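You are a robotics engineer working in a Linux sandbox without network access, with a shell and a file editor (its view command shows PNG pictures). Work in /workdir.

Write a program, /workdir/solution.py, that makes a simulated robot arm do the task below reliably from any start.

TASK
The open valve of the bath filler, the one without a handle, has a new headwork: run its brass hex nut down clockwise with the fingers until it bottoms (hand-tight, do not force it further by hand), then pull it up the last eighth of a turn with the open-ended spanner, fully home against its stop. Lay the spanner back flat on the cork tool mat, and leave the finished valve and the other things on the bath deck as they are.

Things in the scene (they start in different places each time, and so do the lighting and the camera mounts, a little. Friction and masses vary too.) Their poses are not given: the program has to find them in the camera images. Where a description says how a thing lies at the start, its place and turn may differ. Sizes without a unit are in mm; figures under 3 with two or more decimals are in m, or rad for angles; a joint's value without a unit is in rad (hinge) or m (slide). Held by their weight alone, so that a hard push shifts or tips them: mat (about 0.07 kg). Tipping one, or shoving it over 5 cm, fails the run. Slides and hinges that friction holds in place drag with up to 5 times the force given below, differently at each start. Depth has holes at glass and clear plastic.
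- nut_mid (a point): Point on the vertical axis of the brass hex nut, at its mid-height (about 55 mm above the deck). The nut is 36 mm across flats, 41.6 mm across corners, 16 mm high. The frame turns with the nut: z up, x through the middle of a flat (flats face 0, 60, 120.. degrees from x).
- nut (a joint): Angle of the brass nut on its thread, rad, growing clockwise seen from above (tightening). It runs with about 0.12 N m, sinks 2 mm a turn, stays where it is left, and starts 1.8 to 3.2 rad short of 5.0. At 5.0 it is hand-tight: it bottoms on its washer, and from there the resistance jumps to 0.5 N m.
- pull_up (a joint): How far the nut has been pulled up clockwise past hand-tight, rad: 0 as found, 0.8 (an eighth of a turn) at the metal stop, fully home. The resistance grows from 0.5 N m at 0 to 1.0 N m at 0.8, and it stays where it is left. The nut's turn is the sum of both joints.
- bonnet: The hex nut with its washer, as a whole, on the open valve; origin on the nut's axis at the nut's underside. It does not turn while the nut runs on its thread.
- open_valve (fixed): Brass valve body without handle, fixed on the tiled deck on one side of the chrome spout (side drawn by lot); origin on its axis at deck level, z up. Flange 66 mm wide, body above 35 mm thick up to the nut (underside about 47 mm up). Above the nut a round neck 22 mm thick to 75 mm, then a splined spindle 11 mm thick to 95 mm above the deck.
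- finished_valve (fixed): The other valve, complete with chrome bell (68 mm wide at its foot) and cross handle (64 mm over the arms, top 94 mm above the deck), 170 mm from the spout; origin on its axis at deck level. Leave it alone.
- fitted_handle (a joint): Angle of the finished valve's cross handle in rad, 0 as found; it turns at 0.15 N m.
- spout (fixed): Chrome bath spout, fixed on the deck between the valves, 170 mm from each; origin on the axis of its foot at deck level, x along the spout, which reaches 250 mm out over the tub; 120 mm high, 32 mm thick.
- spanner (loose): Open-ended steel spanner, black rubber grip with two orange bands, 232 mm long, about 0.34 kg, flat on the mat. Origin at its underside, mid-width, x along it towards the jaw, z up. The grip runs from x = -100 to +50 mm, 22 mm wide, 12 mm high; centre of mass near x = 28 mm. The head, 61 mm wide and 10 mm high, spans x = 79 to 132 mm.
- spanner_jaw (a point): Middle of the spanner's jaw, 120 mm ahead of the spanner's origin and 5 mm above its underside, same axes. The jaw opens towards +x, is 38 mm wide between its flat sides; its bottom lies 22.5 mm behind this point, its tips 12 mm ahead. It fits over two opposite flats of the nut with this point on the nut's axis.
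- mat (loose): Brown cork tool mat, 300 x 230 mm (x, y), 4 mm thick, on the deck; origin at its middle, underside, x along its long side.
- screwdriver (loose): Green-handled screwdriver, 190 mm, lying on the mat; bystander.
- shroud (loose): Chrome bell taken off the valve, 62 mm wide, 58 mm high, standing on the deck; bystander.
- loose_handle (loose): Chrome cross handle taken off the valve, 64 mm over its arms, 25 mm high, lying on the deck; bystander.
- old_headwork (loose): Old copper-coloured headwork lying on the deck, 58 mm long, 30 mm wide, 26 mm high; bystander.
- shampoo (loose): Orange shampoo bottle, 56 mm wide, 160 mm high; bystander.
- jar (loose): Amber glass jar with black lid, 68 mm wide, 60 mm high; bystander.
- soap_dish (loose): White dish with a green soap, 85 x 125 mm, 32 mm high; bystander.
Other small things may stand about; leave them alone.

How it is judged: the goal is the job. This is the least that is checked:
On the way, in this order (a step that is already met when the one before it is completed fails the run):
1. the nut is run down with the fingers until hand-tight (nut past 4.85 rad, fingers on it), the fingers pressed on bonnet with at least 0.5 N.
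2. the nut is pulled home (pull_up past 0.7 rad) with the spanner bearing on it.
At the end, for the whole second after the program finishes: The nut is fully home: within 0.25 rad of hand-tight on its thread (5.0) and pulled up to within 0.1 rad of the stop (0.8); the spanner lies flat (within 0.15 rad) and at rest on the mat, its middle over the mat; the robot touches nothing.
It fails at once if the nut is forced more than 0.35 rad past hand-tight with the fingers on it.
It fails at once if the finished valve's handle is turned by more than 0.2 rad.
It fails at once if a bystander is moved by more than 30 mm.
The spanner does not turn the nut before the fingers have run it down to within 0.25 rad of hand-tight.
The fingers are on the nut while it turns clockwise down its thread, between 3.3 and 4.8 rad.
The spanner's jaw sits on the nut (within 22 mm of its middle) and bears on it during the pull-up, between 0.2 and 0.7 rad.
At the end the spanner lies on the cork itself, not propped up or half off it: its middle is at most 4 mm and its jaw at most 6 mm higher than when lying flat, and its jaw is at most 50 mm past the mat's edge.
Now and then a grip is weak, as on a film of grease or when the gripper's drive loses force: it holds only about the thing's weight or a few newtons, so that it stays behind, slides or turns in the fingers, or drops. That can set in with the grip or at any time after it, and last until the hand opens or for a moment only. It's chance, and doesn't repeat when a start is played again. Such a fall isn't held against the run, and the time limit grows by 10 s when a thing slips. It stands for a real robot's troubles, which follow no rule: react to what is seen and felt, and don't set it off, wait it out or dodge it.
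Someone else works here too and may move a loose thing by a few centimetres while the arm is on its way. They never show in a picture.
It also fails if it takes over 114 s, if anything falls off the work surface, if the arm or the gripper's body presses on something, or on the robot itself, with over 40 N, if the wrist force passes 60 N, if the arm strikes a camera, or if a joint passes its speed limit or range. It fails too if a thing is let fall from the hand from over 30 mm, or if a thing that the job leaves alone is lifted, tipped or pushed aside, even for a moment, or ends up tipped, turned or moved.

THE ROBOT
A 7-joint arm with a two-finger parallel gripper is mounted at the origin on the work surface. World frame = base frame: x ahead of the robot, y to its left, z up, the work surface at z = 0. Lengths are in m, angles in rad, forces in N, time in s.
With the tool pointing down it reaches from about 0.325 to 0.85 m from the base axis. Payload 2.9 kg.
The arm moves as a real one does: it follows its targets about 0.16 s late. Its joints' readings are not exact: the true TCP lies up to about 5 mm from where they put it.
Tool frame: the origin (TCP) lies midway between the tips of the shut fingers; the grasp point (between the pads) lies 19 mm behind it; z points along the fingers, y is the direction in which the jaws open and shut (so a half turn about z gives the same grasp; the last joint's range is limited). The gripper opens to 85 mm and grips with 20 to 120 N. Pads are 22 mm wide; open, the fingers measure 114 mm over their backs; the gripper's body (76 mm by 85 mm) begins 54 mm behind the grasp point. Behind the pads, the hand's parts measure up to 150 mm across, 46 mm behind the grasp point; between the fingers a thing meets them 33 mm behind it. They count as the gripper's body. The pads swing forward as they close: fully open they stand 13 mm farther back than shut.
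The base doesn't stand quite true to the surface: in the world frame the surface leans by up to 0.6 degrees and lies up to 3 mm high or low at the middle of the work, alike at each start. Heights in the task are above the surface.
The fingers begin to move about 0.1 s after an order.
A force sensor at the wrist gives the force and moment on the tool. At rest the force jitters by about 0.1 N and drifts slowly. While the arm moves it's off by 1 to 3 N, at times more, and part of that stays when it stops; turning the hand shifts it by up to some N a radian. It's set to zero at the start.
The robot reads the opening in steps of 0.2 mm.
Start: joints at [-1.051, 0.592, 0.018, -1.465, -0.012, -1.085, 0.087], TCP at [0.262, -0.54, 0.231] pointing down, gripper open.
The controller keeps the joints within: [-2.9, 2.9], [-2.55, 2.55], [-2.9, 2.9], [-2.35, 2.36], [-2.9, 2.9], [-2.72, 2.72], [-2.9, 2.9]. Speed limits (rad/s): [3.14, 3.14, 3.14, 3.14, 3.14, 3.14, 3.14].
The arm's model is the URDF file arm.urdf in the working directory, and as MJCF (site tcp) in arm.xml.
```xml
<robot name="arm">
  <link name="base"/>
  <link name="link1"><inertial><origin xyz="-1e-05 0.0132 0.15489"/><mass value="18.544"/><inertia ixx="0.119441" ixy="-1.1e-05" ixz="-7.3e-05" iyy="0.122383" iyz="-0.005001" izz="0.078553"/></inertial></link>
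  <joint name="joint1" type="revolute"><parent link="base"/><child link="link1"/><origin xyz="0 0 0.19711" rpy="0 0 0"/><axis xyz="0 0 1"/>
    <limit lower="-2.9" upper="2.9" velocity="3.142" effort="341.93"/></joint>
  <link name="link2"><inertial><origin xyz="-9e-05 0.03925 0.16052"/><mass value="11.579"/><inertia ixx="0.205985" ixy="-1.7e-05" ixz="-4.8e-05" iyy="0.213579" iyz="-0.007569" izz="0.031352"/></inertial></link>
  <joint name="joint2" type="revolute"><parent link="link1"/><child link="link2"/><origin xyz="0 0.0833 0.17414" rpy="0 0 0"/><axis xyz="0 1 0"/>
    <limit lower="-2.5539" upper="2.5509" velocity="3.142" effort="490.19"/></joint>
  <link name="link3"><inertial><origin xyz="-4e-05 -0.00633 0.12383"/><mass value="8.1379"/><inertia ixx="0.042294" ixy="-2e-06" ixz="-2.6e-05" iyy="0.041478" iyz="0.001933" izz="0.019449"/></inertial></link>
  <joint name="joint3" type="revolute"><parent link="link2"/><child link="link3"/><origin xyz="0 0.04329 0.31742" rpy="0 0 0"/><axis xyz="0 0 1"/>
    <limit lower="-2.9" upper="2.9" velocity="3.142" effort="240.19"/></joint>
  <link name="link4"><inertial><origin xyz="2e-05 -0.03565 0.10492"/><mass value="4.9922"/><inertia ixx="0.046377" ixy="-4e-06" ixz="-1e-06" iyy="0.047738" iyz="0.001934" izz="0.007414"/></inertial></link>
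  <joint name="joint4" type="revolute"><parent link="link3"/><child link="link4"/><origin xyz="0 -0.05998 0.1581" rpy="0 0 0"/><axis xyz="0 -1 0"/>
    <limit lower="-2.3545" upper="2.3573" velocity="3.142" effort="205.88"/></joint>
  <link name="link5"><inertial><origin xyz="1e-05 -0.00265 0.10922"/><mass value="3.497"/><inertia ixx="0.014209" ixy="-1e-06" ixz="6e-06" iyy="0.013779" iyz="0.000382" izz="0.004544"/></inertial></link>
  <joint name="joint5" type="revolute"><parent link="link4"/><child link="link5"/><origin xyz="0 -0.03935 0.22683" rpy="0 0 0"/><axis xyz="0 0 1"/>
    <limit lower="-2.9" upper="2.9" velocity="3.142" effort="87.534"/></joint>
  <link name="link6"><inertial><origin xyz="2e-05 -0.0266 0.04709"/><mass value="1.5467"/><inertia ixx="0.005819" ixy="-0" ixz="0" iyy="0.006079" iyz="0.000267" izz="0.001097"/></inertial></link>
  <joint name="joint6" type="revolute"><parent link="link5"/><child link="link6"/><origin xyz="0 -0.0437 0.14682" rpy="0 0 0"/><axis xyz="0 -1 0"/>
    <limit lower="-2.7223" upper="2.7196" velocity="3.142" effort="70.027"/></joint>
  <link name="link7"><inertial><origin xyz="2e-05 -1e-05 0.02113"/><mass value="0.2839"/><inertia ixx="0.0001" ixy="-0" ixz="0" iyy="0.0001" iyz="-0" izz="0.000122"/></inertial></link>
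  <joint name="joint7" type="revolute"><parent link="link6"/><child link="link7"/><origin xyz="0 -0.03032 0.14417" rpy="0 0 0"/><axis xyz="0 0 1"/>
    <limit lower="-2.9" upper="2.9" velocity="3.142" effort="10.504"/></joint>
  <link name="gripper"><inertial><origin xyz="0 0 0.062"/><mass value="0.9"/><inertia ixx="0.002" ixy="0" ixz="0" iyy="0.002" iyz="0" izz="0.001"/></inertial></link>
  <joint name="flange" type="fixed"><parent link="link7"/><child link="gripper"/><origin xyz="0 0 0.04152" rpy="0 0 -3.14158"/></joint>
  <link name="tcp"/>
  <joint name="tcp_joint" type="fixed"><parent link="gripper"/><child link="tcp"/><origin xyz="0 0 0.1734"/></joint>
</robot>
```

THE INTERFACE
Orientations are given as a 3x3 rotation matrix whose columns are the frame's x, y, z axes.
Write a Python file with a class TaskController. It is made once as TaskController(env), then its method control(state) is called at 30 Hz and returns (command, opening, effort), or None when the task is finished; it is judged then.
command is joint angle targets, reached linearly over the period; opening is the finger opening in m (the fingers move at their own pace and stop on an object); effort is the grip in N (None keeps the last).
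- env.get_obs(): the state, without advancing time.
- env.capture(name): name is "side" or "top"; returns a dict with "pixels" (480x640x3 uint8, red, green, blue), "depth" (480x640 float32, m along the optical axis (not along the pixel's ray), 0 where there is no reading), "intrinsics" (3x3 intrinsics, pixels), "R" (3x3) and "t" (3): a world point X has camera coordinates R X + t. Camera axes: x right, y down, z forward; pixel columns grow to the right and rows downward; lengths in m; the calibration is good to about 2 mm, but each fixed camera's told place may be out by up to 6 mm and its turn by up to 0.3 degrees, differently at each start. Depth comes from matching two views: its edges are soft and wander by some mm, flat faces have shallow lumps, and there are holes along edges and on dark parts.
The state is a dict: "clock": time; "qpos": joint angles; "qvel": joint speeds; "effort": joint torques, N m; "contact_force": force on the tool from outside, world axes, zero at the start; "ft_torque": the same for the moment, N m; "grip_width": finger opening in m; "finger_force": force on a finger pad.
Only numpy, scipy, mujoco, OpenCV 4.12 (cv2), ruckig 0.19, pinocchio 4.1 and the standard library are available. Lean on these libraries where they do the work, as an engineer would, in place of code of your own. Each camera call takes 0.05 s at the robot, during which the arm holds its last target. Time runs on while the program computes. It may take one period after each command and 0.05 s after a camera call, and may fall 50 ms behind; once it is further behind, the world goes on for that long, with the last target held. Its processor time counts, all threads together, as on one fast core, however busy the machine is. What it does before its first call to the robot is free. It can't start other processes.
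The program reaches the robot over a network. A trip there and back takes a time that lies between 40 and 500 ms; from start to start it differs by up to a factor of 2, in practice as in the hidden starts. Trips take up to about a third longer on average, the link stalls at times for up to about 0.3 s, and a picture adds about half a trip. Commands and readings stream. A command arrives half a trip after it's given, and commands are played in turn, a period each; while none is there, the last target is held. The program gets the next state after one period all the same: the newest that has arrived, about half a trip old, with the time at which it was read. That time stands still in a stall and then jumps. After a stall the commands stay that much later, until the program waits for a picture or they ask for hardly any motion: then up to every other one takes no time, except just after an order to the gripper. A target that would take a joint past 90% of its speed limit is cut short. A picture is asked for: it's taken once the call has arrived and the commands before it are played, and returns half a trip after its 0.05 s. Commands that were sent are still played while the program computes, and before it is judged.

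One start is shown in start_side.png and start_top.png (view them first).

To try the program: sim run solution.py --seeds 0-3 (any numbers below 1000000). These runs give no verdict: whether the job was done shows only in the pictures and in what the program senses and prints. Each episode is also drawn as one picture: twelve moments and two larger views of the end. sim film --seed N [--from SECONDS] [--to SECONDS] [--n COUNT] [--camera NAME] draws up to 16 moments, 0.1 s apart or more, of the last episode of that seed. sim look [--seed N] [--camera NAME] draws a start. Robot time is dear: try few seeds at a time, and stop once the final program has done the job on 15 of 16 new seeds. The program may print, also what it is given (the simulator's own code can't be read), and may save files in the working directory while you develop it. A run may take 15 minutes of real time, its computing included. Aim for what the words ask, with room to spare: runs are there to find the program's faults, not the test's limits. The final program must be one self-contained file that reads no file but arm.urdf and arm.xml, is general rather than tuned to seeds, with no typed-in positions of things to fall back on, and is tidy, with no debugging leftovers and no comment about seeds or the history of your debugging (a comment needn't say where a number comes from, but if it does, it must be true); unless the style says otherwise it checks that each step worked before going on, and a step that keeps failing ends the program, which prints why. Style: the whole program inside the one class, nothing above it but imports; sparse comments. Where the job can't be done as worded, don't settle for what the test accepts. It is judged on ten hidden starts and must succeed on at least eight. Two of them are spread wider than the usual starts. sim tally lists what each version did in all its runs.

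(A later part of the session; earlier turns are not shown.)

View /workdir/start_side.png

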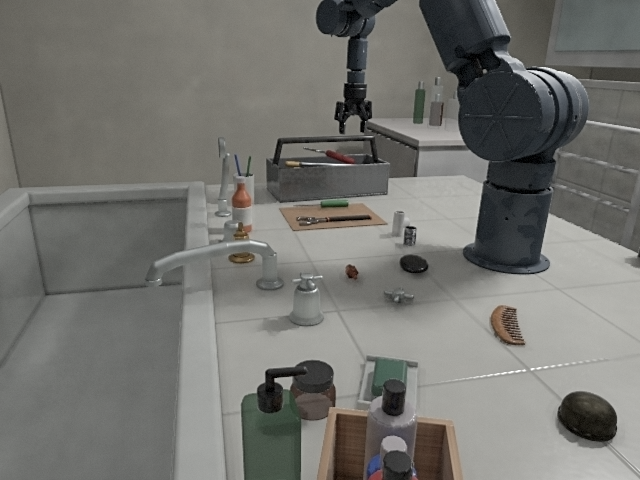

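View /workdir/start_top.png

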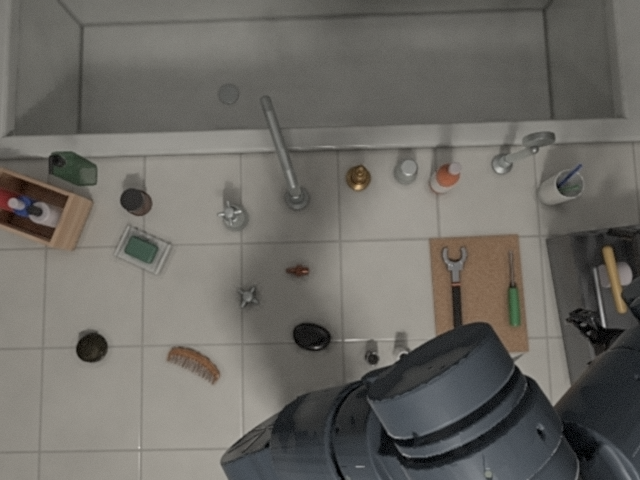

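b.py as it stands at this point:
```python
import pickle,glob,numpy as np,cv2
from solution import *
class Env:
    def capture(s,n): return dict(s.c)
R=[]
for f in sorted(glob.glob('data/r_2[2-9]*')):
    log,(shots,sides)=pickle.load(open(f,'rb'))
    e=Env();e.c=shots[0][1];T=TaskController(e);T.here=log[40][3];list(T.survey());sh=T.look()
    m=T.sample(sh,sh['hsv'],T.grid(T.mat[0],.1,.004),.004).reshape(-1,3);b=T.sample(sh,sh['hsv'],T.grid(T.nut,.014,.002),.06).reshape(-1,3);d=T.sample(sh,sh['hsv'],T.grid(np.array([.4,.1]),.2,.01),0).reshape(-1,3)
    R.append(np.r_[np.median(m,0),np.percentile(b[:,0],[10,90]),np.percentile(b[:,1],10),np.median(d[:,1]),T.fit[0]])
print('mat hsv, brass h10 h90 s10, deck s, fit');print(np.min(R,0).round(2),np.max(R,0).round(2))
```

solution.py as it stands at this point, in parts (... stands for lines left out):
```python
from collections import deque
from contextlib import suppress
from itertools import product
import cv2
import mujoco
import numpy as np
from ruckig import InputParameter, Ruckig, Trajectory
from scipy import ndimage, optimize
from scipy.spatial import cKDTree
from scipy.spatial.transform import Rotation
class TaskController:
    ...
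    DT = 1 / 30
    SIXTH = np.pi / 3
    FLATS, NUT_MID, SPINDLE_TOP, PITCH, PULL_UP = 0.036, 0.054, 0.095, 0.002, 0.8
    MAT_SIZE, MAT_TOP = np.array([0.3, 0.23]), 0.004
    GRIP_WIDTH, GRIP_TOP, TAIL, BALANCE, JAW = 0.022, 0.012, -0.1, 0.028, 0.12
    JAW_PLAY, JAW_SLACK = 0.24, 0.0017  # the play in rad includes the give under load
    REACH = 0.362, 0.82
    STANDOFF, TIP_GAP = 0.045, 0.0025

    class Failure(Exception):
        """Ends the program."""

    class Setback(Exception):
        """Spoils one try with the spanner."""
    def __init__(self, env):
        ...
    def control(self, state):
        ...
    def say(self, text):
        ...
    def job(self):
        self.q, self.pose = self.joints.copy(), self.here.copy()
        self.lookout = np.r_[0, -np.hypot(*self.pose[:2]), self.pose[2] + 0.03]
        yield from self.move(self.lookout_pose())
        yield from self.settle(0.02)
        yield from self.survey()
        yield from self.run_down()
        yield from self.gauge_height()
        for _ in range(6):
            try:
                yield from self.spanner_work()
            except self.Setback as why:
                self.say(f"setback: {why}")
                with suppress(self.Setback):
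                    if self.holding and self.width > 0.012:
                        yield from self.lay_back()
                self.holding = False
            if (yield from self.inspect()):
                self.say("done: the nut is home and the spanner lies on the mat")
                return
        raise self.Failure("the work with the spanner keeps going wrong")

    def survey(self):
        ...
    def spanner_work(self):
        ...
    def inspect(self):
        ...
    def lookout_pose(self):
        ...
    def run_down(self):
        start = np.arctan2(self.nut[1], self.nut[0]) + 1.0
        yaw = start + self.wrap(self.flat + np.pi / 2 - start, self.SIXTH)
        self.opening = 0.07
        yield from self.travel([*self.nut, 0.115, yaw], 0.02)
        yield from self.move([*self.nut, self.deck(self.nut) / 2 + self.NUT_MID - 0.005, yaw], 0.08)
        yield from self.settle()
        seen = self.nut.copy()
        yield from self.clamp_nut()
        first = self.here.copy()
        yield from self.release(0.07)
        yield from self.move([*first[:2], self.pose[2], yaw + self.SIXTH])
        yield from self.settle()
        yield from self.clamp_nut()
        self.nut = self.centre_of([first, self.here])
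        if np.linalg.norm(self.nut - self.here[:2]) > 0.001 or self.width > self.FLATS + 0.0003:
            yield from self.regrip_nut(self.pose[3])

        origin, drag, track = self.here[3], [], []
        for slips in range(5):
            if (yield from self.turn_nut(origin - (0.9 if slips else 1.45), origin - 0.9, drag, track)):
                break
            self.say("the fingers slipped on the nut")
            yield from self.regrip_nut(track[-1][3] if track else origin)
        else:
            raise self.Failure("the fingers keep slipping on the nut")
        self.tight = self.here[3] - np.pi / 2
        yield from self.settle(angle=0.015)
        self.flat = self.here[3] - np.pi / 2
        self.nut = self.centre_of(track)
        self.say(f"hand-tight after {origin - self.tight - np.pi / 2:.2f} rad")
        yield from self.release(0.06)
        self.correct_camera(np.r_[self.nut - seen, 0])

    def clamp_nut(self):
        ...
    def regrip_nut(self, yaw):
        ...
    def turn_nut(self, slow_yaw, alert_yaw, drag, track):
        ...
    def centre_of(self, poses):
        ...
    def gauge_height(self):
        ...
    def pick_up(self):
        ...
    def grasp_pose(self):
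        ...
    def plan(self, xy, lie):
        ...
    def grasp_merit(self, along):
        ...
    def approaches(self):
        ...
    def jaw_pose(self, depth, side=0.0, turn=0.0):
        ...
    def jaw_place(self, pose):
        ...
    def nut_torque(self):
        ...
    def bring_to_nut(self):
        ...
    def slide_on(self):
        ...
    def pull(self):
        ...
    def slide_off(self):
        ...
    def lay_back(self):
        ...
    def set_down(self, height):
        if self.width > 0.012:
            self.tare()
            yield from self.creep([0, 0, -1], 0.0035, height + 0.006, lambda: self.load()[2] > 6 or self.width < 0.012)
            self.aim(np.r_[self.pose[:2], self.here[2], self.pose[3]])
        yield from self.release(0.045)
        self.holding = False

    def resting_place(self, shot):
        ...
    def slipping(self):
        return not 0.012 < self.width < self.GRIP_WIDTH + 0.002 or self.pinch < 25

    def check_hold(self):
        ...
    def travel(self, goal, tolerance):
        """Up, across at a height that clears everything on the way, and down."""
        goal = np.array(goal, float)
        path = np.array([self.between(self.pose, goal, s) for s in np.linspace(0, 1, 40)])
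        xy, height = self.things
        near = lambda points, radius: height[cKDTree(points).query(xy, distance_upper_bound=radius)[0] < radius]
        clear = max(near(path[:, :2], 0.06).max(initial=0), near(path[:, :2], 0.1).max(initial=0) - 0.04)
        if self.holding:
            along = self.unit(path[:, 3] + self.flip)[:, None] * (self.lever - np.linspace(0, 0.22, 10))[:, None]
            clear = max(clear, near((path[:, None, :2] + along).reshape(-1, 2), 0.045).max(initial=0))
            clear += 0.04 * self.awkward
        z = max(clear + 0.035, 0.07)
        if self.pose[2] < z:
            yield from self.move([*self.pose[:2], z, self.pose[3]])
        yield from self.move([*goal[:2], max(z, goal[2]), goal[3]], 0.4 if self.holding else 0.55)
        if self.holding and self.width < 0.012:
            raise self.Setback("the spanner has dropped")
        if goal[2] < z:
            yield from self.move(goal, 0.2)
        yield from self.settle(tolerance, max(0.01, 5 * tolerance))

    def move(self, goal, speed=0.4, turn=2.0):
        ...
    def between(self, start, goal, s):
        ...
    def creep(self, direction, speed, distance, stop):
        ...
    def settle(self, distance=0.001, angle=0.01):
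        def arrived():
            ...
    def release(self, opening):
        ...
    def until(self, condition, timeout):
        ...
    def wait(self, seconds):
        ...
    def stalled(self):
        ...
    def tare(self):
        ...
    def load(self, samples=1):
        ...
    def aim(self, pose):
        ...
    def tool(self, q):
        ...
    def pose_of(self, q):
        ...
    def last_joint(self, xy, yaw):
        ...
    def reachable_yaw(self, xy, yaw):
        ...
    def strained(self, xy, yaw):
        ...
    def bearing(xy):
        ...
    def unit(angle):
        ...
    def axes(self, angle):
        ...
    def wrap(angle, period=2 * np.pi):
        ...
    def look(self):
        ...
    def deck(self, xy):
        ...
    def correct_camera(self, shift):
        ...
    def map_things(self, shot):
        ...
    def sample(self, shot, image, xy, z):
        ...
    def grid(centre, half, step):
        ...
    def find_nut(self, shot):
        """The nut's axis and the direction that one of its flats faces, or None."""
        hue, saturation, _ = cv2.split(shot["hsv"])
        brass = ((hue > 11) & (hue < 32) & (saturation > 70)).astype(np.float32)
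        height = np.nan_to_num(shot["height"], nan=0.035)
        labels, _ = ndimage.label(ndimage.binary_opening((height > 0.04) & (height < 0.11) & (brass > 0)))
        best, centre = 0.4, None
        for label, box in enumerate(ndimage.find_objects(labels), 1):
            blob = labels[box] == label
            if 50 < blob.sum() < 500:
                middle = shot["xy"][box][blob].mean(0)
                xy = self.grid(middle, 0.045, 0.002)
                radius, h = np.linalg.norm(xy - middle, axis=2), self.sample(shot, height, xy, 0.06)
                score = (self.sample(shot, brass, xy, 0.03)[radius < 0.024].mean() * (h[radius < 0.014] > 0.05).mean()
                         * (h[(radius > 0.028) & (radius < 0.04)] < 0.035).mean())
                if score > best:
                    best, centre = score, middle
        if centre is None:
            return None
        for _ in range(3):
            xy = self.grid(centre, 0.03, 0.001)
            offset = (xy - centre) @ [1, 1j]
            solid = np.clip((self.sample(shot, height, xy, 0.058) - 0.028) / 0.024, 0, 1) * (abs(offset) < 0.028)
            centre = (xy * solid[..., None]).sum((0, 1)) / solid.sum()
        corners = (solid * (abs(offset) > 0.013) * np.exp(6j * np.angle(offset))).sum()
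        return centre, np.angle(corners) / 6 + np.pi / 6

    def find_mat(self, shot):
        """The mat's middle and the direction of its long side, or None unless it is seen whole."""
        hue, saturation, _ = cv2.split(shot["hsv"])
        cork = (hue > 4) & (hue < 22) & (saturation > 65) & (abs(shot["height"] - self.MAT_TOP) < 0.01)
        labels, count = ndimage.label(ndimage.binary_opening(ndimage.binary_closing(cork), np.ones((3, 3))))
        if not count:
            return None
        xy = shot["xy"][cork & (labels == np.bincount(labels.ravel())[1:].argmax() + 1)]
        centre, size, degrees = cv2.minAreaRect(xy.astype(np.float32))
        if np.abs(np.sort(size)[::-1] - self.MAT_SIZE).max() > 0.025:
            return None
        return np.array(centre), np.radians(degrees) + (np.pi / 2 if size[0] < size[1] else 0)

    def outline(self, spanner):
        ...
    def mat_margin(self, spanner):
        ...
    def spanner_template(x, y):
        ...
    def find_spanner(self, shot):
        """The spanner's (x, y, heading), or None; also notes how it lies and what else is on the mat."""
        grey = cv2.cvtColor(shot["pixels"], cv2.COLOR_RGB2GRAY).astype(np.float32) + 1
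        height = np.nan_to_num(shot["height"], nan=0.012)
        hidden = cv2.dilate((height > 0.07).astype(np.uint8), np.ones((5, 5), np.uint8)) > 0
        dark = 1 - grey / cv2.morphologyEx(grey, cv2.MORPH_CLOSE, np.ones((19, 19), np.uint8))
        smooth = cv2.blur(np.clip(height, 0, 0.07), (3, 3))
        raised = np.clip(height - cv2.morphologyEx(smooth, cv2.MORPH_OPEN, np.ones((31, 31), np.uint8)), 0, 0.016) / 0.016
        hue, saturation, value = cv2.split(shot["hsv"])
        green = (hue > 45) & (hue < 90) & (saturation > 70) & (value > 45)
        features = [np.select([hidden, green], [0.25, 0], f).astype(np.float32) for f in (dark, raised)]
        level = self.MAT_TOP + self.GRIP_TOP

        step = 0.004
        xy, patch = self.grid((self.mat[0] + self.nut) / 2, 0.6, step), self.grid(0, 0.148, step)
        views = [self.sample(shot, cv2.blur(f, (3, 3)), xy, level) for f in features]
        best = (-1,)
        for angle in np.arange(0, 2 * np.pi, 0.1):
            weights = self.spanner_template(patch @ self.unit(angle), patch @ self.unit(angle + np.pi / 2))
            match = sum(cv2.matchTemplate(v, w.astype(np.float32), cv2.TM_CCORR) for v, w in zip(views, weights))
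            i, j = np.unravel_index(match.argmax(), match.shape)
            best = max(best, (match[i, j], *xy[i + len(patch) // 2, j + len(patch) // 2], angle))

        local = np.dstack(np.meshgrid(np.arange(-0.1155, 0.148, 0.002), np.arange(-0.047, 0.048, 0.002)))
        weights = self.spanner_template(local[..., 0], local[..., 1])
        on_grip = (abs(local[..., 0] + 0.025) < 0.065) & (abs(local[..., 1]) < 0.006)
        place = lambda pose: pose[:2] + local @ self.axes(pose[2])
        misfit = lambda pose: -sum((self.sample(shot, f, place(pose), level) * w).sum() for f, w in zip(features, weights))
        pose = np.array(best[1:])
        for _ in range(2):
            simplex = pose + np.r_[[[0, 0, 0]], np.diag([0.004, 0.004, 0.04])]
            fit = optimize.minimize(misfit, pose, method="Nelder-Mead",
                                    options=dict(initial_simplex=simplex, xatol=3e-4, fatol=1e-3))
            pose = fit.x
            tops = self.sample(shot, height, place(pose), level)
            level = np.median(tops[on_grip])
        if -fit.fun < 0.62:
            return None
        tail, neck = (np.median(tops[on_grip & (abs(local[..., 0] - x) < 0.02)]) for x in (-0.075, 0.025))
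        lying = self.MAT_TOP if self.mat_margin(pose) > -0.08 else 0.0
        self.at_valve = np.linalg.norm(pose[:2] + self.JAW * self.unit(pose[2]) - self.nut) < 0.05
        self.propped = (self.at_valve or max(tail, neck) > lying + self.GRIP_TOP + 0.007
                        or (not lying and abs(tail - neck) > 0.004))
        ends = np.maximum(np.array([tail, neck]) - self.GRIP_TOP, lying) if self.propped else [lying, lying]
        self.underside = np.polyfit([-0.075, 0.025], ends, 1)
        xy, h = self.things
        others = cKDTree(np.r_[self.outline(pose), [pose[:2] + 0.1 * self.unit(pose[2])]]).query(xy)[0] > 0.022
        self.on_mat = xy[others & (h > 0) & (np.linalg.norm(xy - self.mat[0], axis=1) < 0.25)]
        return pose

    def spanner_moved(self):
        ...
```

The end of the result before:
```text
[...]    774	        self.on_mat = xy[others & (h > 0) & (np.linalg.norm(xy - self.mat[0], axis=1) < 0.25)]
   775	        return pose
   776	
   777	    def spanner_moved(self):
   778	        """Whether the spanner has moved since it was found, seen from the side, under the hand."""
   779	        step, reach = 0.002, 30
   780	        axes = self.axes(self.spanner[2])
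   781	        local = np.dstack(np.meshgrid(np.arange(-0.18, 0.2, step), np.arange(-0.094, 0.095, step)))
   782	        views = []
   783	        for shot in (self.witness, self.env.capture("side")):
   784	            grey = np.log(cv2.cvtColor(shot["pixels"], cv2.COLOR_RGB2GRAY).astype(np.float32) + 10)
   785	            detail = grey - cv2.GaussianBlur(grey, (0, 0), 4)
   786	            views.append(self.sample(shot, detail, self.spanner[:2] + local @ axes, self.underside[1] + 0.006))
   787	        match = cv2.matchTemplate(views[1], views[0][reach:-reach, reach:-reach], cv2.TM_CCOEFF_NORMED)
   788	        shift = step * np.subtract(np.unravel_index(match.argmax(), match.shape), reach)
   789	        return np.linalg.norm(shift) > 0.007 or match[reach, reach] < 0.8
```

```bash
cd /workdir; python - <<'E'
exec(open('ed.py').read())
rep("(hue < 32) & (saturation > 70)","(hue < 32) & (saturation > 55)")
rep("(saturation > 65)","(saturation > 52)")
rep("-fit.fun < 0.62","-fit.fun < 0.58")
s=s.replace("self.width > 0.012","self.width > self.EMPTY").replace("self.width < 0.012","self.width < self.EMPTY").replace("not 0.012 < self.width","not self.EMPTY < self.width")
rep("STANDOFF, TIP_GAP = 0.045, 0.0025","STANDOFF, TIP_GAP, EMPTY = 0.045, 0.0025, 0.012")
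rep("start = np.arctan2(self.nut[1], self.nut[0]) + 1.0","start = self.bearing(self.nut) + 1.0")
rep("        raised = np.clip(height - cv2.morphologyEx(smooth, cv2.MORPH_OPEN, np.ones((31, 31), np.uint8)), 0, 0.016) / 0.016\n",
"        ground = cv2.morphologyEx(smooth, cv2.MORPH_OPEN, np.ones((31, 31), np.uint8))\n        raised = np.clip((height - ground) / 0.016, 0, 1)\n")
rep("        misfit = lambda pose: -sum((self.sample(shot, f, place(pose), level) * w).sum() for f, w in zip(features, weights))\n",
"        misfit = lambda pose: -sum((self.sample(shot, f, place(pose), level) * w).sum()\n                                   for f, w in zip(features, weights))\n")
save()
E
sed -n 288,545p solution.py; awk 'length>120{print FILENAME": "FNR}' solution.py; sed 's/        if -fit.fun < 0.58/        self.fit=(-fit.fun,)\n&/' solution.py > sol2.py; sed -i 's/from solution/from sol2/; s/^print(.mat/print(np.array(R)[:,-1].round(2))\n&/' b.py; python b.py; sim look --seed 25 --camera top
```

View /workdir/pics/look_25.png

```text
        merit, self.flip, self.heading, self.entry_yaw = self.plan(xy, self.spanner[2])
        cramped = merit < min(max((m for _, m in self.ways), default=0) - 0.015, 0.02)
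        self.awkward = self.propped or cramped or abs(along - self.BALANCE) > 0.015
        if self.home or self.awkward:
            self.flip = 0.0 if abs(self.wrap(self.last_joint(xy, self.spanner[2]))) < np.pi / 2 else np.pi
        z = self.deck(xy) + np.polyval(self.underside, along) + self.TIP_GAP
        return np.r_[xy, z, self.reachable_yaw(xy, self.spanner[2] - self.flip)]

    def plan(self, xy, lie):
        """The best (merit, flip of the hand, heading onto the nut, hand's yaw there) for a spanner lying so."""
        options = []
        for heading, merit in self.ways:
            hands = [self.nut - 0.1 * self.unit(heading - turn) for turn in (0, 0.65, 1.3)]
            for flip in (0.0, np.pi):
                yaw = self.reachable_yaw(xy, lie - flip)
                entry = self.reachable_yaw(hands[1], heading - flip - 0.65) + 0.65
                if not (self.strained(xy, yaw) or self.strained(hands[0], entry)
                        or self.strained(hands[2], entry - 1.3)):
                    options.append((merit - 0.001 * abs(yaw - entry), flip, heading, entry))
        return max(options, default=(-1.0, 0.0, 0.0, 0.0))

    def grasp_merit(self, along):
        """Favours the centre of mass, provided that the fingers and the hand have room there."""
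        xy, height = self.things
        x, y = np.abs((xy - self.spanner[:2]) @ self.axes(self.spanner[2]).T - [along, 0]).T
        over = height - np.polyval(self.underside, along)
        gaps = np.r_[np.maximum(x - 0.012, y - 0.04)[(y > 0.021) & (over > 0.01)],
                     np.maximum(x - 0.02, y - 0.055)[over > 0.04], np.maximum(x - 0.04, y - 0.07)[over > 0.06]]
        radius = np.linalg.norm(self.spanner[:2] + along * self.unit(self.spanner[2]))
        return gaps.min(initial=0.004) + min(radius - self.REACH[0], 0) - 0.05 * abs(along - self.BALANCE)

    def approaches(self):
        """The headings on which the jaw fits the nut and the sweep is free, each with a merit for its room."""
        xy, height = self.things
        others = (np.linalg.norm(xy - self.nut, axis=1) > 0.042)
        low, middle, tall, tub = (cKDTree(xy[others & pick]) for pick in
                                  (height > 0.02, height > 0.039, height > 0.085, height < -0.03))
        to_go, ways = self.flat - self.tight + self.PULL_UP, []
        for heading in self.flat + np.pi / 2 + self.SIXTH * np.arange(6):
            sweep = [(turn, 0.0) for turn in np.linspace(0, to_go + 0.38, 14)]
            turn, out = np.array(sweep + [(0, self.STANDOFF), (to_go + 0.05, self.STANDOFF)]).T
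            back = -self.unit(heading - turn)
            shaft = np.vstack([self.nut + back * (out + r)[:, None] for r in np.linspace(0.05, 0.213, 12)])
            hand = self.nut + back * (out + self.JAW - self.BALANCE)[:, None]
            room = min(middle.query(shaft)[0].min() - 0.014, middle.query(hand)[0].min() - 0.04,
                       tall.query(hand)[0].min() - 0.075, np.linalg.norm(shaft, axis=1).min() - 0.15)
            radius = np.linalg.norm(hand, axis=1)
            if room > 0 and self.REACH[0] < radius.min() and radius.max() < self.REACH[1]:
                ways.append((heading, min(room, 0.035) + 0.2 * min(tub.query(hand)[0].min(), 0.06)
                             + 0.15 * min(low.query(shaft)[0].min(), 0.04)))
        if not ways and not self.home:
            raise self.Failure("no room to swing the spanner")
        return ways

    def jaw_pose(self, depth, side=0.0, turn=0.0):
        """Hand pose that puts the jaw this far past the nut's axis, turned clockwise about that axis."""
        heading = self.heading - turn
        xy = self.nut + (depth - self.lever) * self.unit(heading) + side * self.unit(heading + np.pi / 2)
        return np.r_[xy, self.deck(self.nut) + self.NUT_MID - 0.003 + self.hang, self.entry_yaw - turn]

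    def jaw_place(self, pose):
        """The inverse of jaw_pose."""
        turn = self.entry_yaw - pose[3]
        off = pose[:2] - self.nut
        heading = self.heading - turn
        return off @ self.unit(heading) + self.lever, off @ self.unit(heading + np.pi / 2), turn

    def nut_torque(self):
        load, arm = self.load(3), self.here[:2] - self.nut
        return load[5] + arm[0] * load[1] - arm[1] * load[0]

    def bring_to_nut(self):
        self.side, self.entry_flat = 0.0, self.flat
        yield from self.travel(self.jaw_pose(-self.STANDOFF), 0.002)
        self.check_hold()

    def slide_on(self):
        ahead, left = self.unit(self.heading), self.unit(self.heading + np.pi / 2)
        blocked = lambda: self.load(2)[:2] @ ahead < -5 or self.slipping()
        for _ in range(4):
            self.tare()
            hit = yield from self.creep([*ahead, 0], 0.013, -0.003 - self.jaw_place(self.pose)[0], blocked)
            if not hit:
                hit = yield from self.creep([*ahead, 0], 0.007, 0.02, blocked)
            self.check_hold()
            if not hit:
                raise self.Setback("the jaw did not meet the nut")
            depth, side, _ = self.jaw_place(self.here)
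            if depth > -0.011:
                self.lever += self.JAW_SLACK - depth
                self.say(f"jaw on the nut, {self.lever * 1e3:.0f} mm from the hand")
                yield from self.move(self.jaw_pose(0, self.side))
                return
            yield from self.wait(0.3)
            # The tip that is caught shows in the moment about the nut's axis.
            load = self.load(3)
            caught = np.sign(self.nut_torque() + 0.01 * load[:2] @ left)
            self.side = side + 0.0013 * caught
            self.say(f"a tip of the jaw caught on the nut; moving {'left' if caught > 0 else 'right'}")
            yield from self.move(self.jaw_pose(depth - 0.014, self.side), 0.05)
            yield from self.settle()
        raise self.Setback("the jaw does not go onto the nut")

    def pull(self):
        """Swings the spanner about the nut's axis until the torque climbs steeply at the stop."""
        flat, to_go = self.flat, self.flat - self.tight + self.PULL_UP
        stop = to_go + self.JAW_PLAY
        turn, speed, drag = 0.0, 0.0, [0.0]
        seat, trim = np.array([0.001, self.side]), np.zeros(2)
        while turn < stop + 0.25:
            (*place, turned), torque = self.jaw_place(self.here), self.nut_torque()
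            self.check_hold()
            if np.linalg.norm(self.load(2)[:3]) > 35:
                raise self.Setback("the spanner jams")
            if torque > 0.3:
                self.flat = flat - np.clip(turned - self.JAW_PLAY + 0.04, 0, max(to_go, 0))
            if turned < stop - 0.12:
                drag.append(torque)
                if turned > max(flat - self.tight, 0) + 0.4 and max(drag[-10:]) < 0.25:
                    raise self.Setback("the jaw does not bear on the nut")
            elif torque > max(np.median(drag[-15:]), 0.85) + 0.4:
                self.home, self.flat = True, flat - to_go
                self.say(f"at the stop with {torque:.1f} N m, {turned - stop:+.2f} rad from where it was expected")
                return
            if not self.stalled():
                speed += np.clip((0.35 if turn < stop else 0.1) - speed, -0.04, 0.04)
                turn += speed * self.DT
                trim = np.clip(trim + 0.8 * (seat - place) * self.DT, -0.004, 0.004)
                self.aim(self.jaw_pose(*(seat + trim), turn))
            yield
        raise self.Setback("felt no stop")

    def slide_off(self):
        """Eases the jaw back until it is square with the nut, then draws it off."""
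        depth, _, turn = self.jaw_place(self.pose)
        square = self.entry_flat - self.flat + 0.06
        if depth > -0.01 and turn > square:
            turn = max(square, turn - 0.4)
            yield from self.move(self.jaw_pose(0, self.side, turn), 0.04, 0.4)
            yield from self.settle(0.004, 0.02)
        yield from self.move(self.jaw_pose(-self.STANDOFF, self.side, turn), 0.04)
        yield from self.settle(0.008)

    def lay_back(self):
        shot = self.look()
        self.mat = self.find_mat(shot) or self.mat
        x, y, heading = self.resting_place(shot)
        xy = np.array([x, y]) + (self.JAW - self.lever) * self.unit(heading)
        z = self.deck(xy) + self.MAT_TOP + self.hang
        yield from self.travel([*xy, z + 0.011, self.reachable_yaw(xy, heading - self.flip)], 0.002)
        yield from self.set_down(0.011)

    def set_down(self, height):
        if self.width > self.EMPTY:
            self.tare()
            yield from self.creep([0, 0, -1], 0.0035, height + 0.006, lambda: self.load()[2] > 6 or self.width < self.EMPTY)
            self.aim(np.r_[self.pose[:2], self.here[2], self.pose[3]])
        yield from self.release(0.045)
        self.holding = False

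    def resting_place(self, shot):
        """The spanner's pose on the mat that keeps farthest from its edges and from what lies on it."""
        centre, angle = self.mat
        height = cv2.medianBlur(np.nan_to_num(shot["height"]), 3)
        lying = (height > 0.012) & ~ndimage.maximum_filter(height > 0.045, 15)
        xy = np.r_[shot["xy"][lying & (np.linalg.norm(shot["xy"] - centre, axis=2) < 0.25)], self.on_mat, [[0, 0]]]
        things, options = cKDTree(xy), []
        for skew, half_turns, aside in product((0, -0.2, 0.2, -0.4, 0.4), (0, 1), np.arange(-0.07, 0.071, 0.01)):
            heading = angle + skew + np.pi * half_turns
            place = np.r_[centre + aside * self.unit(angle + np.pi / 2) - 0.016 * self.unit(heading), heading]
            hand = place[:2] + (self.JAW - self.lever) * self.unit(heading)
            yaw = self.reachable_yaw(hand, heading - self.flip)
            room = things.query(self.outline(place))[0].min()
            merit = (min(room - 0.025, self.mat_margin(place), 0.025) + 0.05 * min(room, 0.085 - abs(aside))
                     - 0.01 * abs(skew) - 0.001 * abs(yaw - self.pose[3]) - self.strained(hand, yaw))
            if not self.home and merit > 0:
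                grasp = place[:2] + self.BALANCE * self.unit(heading)
                merit += np.clip(min(self.plan(grasp, heading + slack)[0] for slack in (-0.06, 0.06)), 0, 0.035)
            options.append((merit, *place))
        return max(options)[1:]

    def slipping(self):
        return not self.EMPTY < self.width < self.GRIP_WIDTH + 0.002 or self.pinch < 25

    def check_hold(self):
        if self.slipping():
            raise self.Setback(f"the grip on the spanner gave way ({self.width * 1e3:.0f} mm, {self.pinch:.0f} N)")

    # Motion and touch

    def travel(self, goal, tolerance):
        """Up, across at a height that clears everything on the way, and down."""
        goal = np.array(goal, float)
        path = np.array([self.between(self.pose, goal, s) for s in np.linspace(0, 1, 40)])
        xy, height = self.things
        near = lambda points, radius: height[cKDTree(points).query(xy, distance_upper_bound=radius)[0] < radius]
        clear = max(near(path[:, :2], 0.06).max(initial=0), near(path[:, :2], 0.1).max(initial=0) - 0.04)
        if self.holding:
            along = self.unit(path[:, 3] + self.flip)[:, None] * (self.lever - np.linspace(0, 0.22, 10))[:, None]
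            clear = max(clear, near((path[:, None, :2] + along).reshape(-1, 2), 0.045).max(initial=0))
            clear += 0.04 * self.awkward
        z = max(clear + 0.035, 0.07)
        if self.pose[2] < z:
            yield from self.move([*self.pose[:2], z, self.pose[3]])
        yield from self.move([*goal[:2], max(z, goal[2]), goal[3]], 0.4 if self.holding else 0.55)
        if self.holding and self.width < self.EMPTY:
            raise self.Setback("the spanner has dropped")
        if goal[2] < z:
            yield from self.move(goal, 0.2)
        yield from self.settle(tolerance, max(0.01, 5 * tolerance))

    def move(self, goal, speed=0.4, turn=2.0):
        start, goal = self.pose.copy(), np.array(goal, float)
        twist = self.last_joint(goal, goal[3]) - self.last_joint(start, start[3])
        spans = np.maximum([np.linalg.norm((goal - start)[:3]), abs(twist)], 1e-6)
        task, profile = InputParameter(1), Trajectory(1)
        task.current_position, task.target_position = [0.0], [1.0]
        task.max_velocity, task.max_acceleration, task.max_jerk = (
            [min(*(np.array(limits) / spans), 1e3)] for limits in ((speed, turn), (1.2, 4.0), (8.0, 25.0)))
        Ruckig(1).calculate(task, profile)
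        for t in np.arange(self.DT, profile.duration + self.DT, self.DT):
            s = profile.at_time(min(t, profile.duration))[0][0]
            self.aim(self.between(start, goal, s))
            yield

    def between(self, start, goal, s):
        """Interpolates round the base rather than across it."""
        pose = start + (goal - start) * s
        radius = np.interp(s, [0, 1], [np.hypot(*start[:2]), np.hypot(*goal[:2])])
        pose[:2] = radius * self.unit(np.interp(s, [0, 1], [self.bearing(start), self.bearing(goal)]))
        return pose

    def creep(self, direction, speed, distance, stop):
        """Moves straight on until stop() holds (true) or the distance is covered (false)."""
        while distance > 1e-6:
            if stop():
                return True
            if not self.stalled():
                step = min(speed * self.DT, distance)
                distance -= step
                self.aim(self.pose + step * np.r_[direction, 0])
            yield
        return False

    def settle(self, distance=0.001, angle=0.01):
        def arrived():
            error = self.here - self.pose
            return np.linalg.norm(error[:3]) < distance and abs(error[3]) < max(angle, 3 * distance)
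        yield from self.until(arrived, 1.0)

    def release(self, opening):
        self.opening = opening
        yield from self.until(lambda: self.width > min(opening - 0.003, self.FLATS + 0.014), 1.5)

    def until(self, condition, timeout):
        for _ in range(round(timeout / self.DT)):
            if condition():
                return
solution.py: 443
[1.   0.9  0.98 0.99 0.98 1.04 0.95 1.02 0.99 1.01 0.95 0.98 0.9  0.98
 0.93 0.77 0.98 1.   0.96 0.9  0.97 1.06 1.01 0.9  1.04]
mat hsv, brass h10 h90 s10, deck s, fit
[12.   80.   88.   15.   17.   82.   16.    0.77] [ 16.   100.   125.    18.    19.   111.    27.     1.06]
picture: /workdir/pics/look_7.png
```

```text
The path /workdir/pics/look_25.png does not exist. Please provide a valid path.
```

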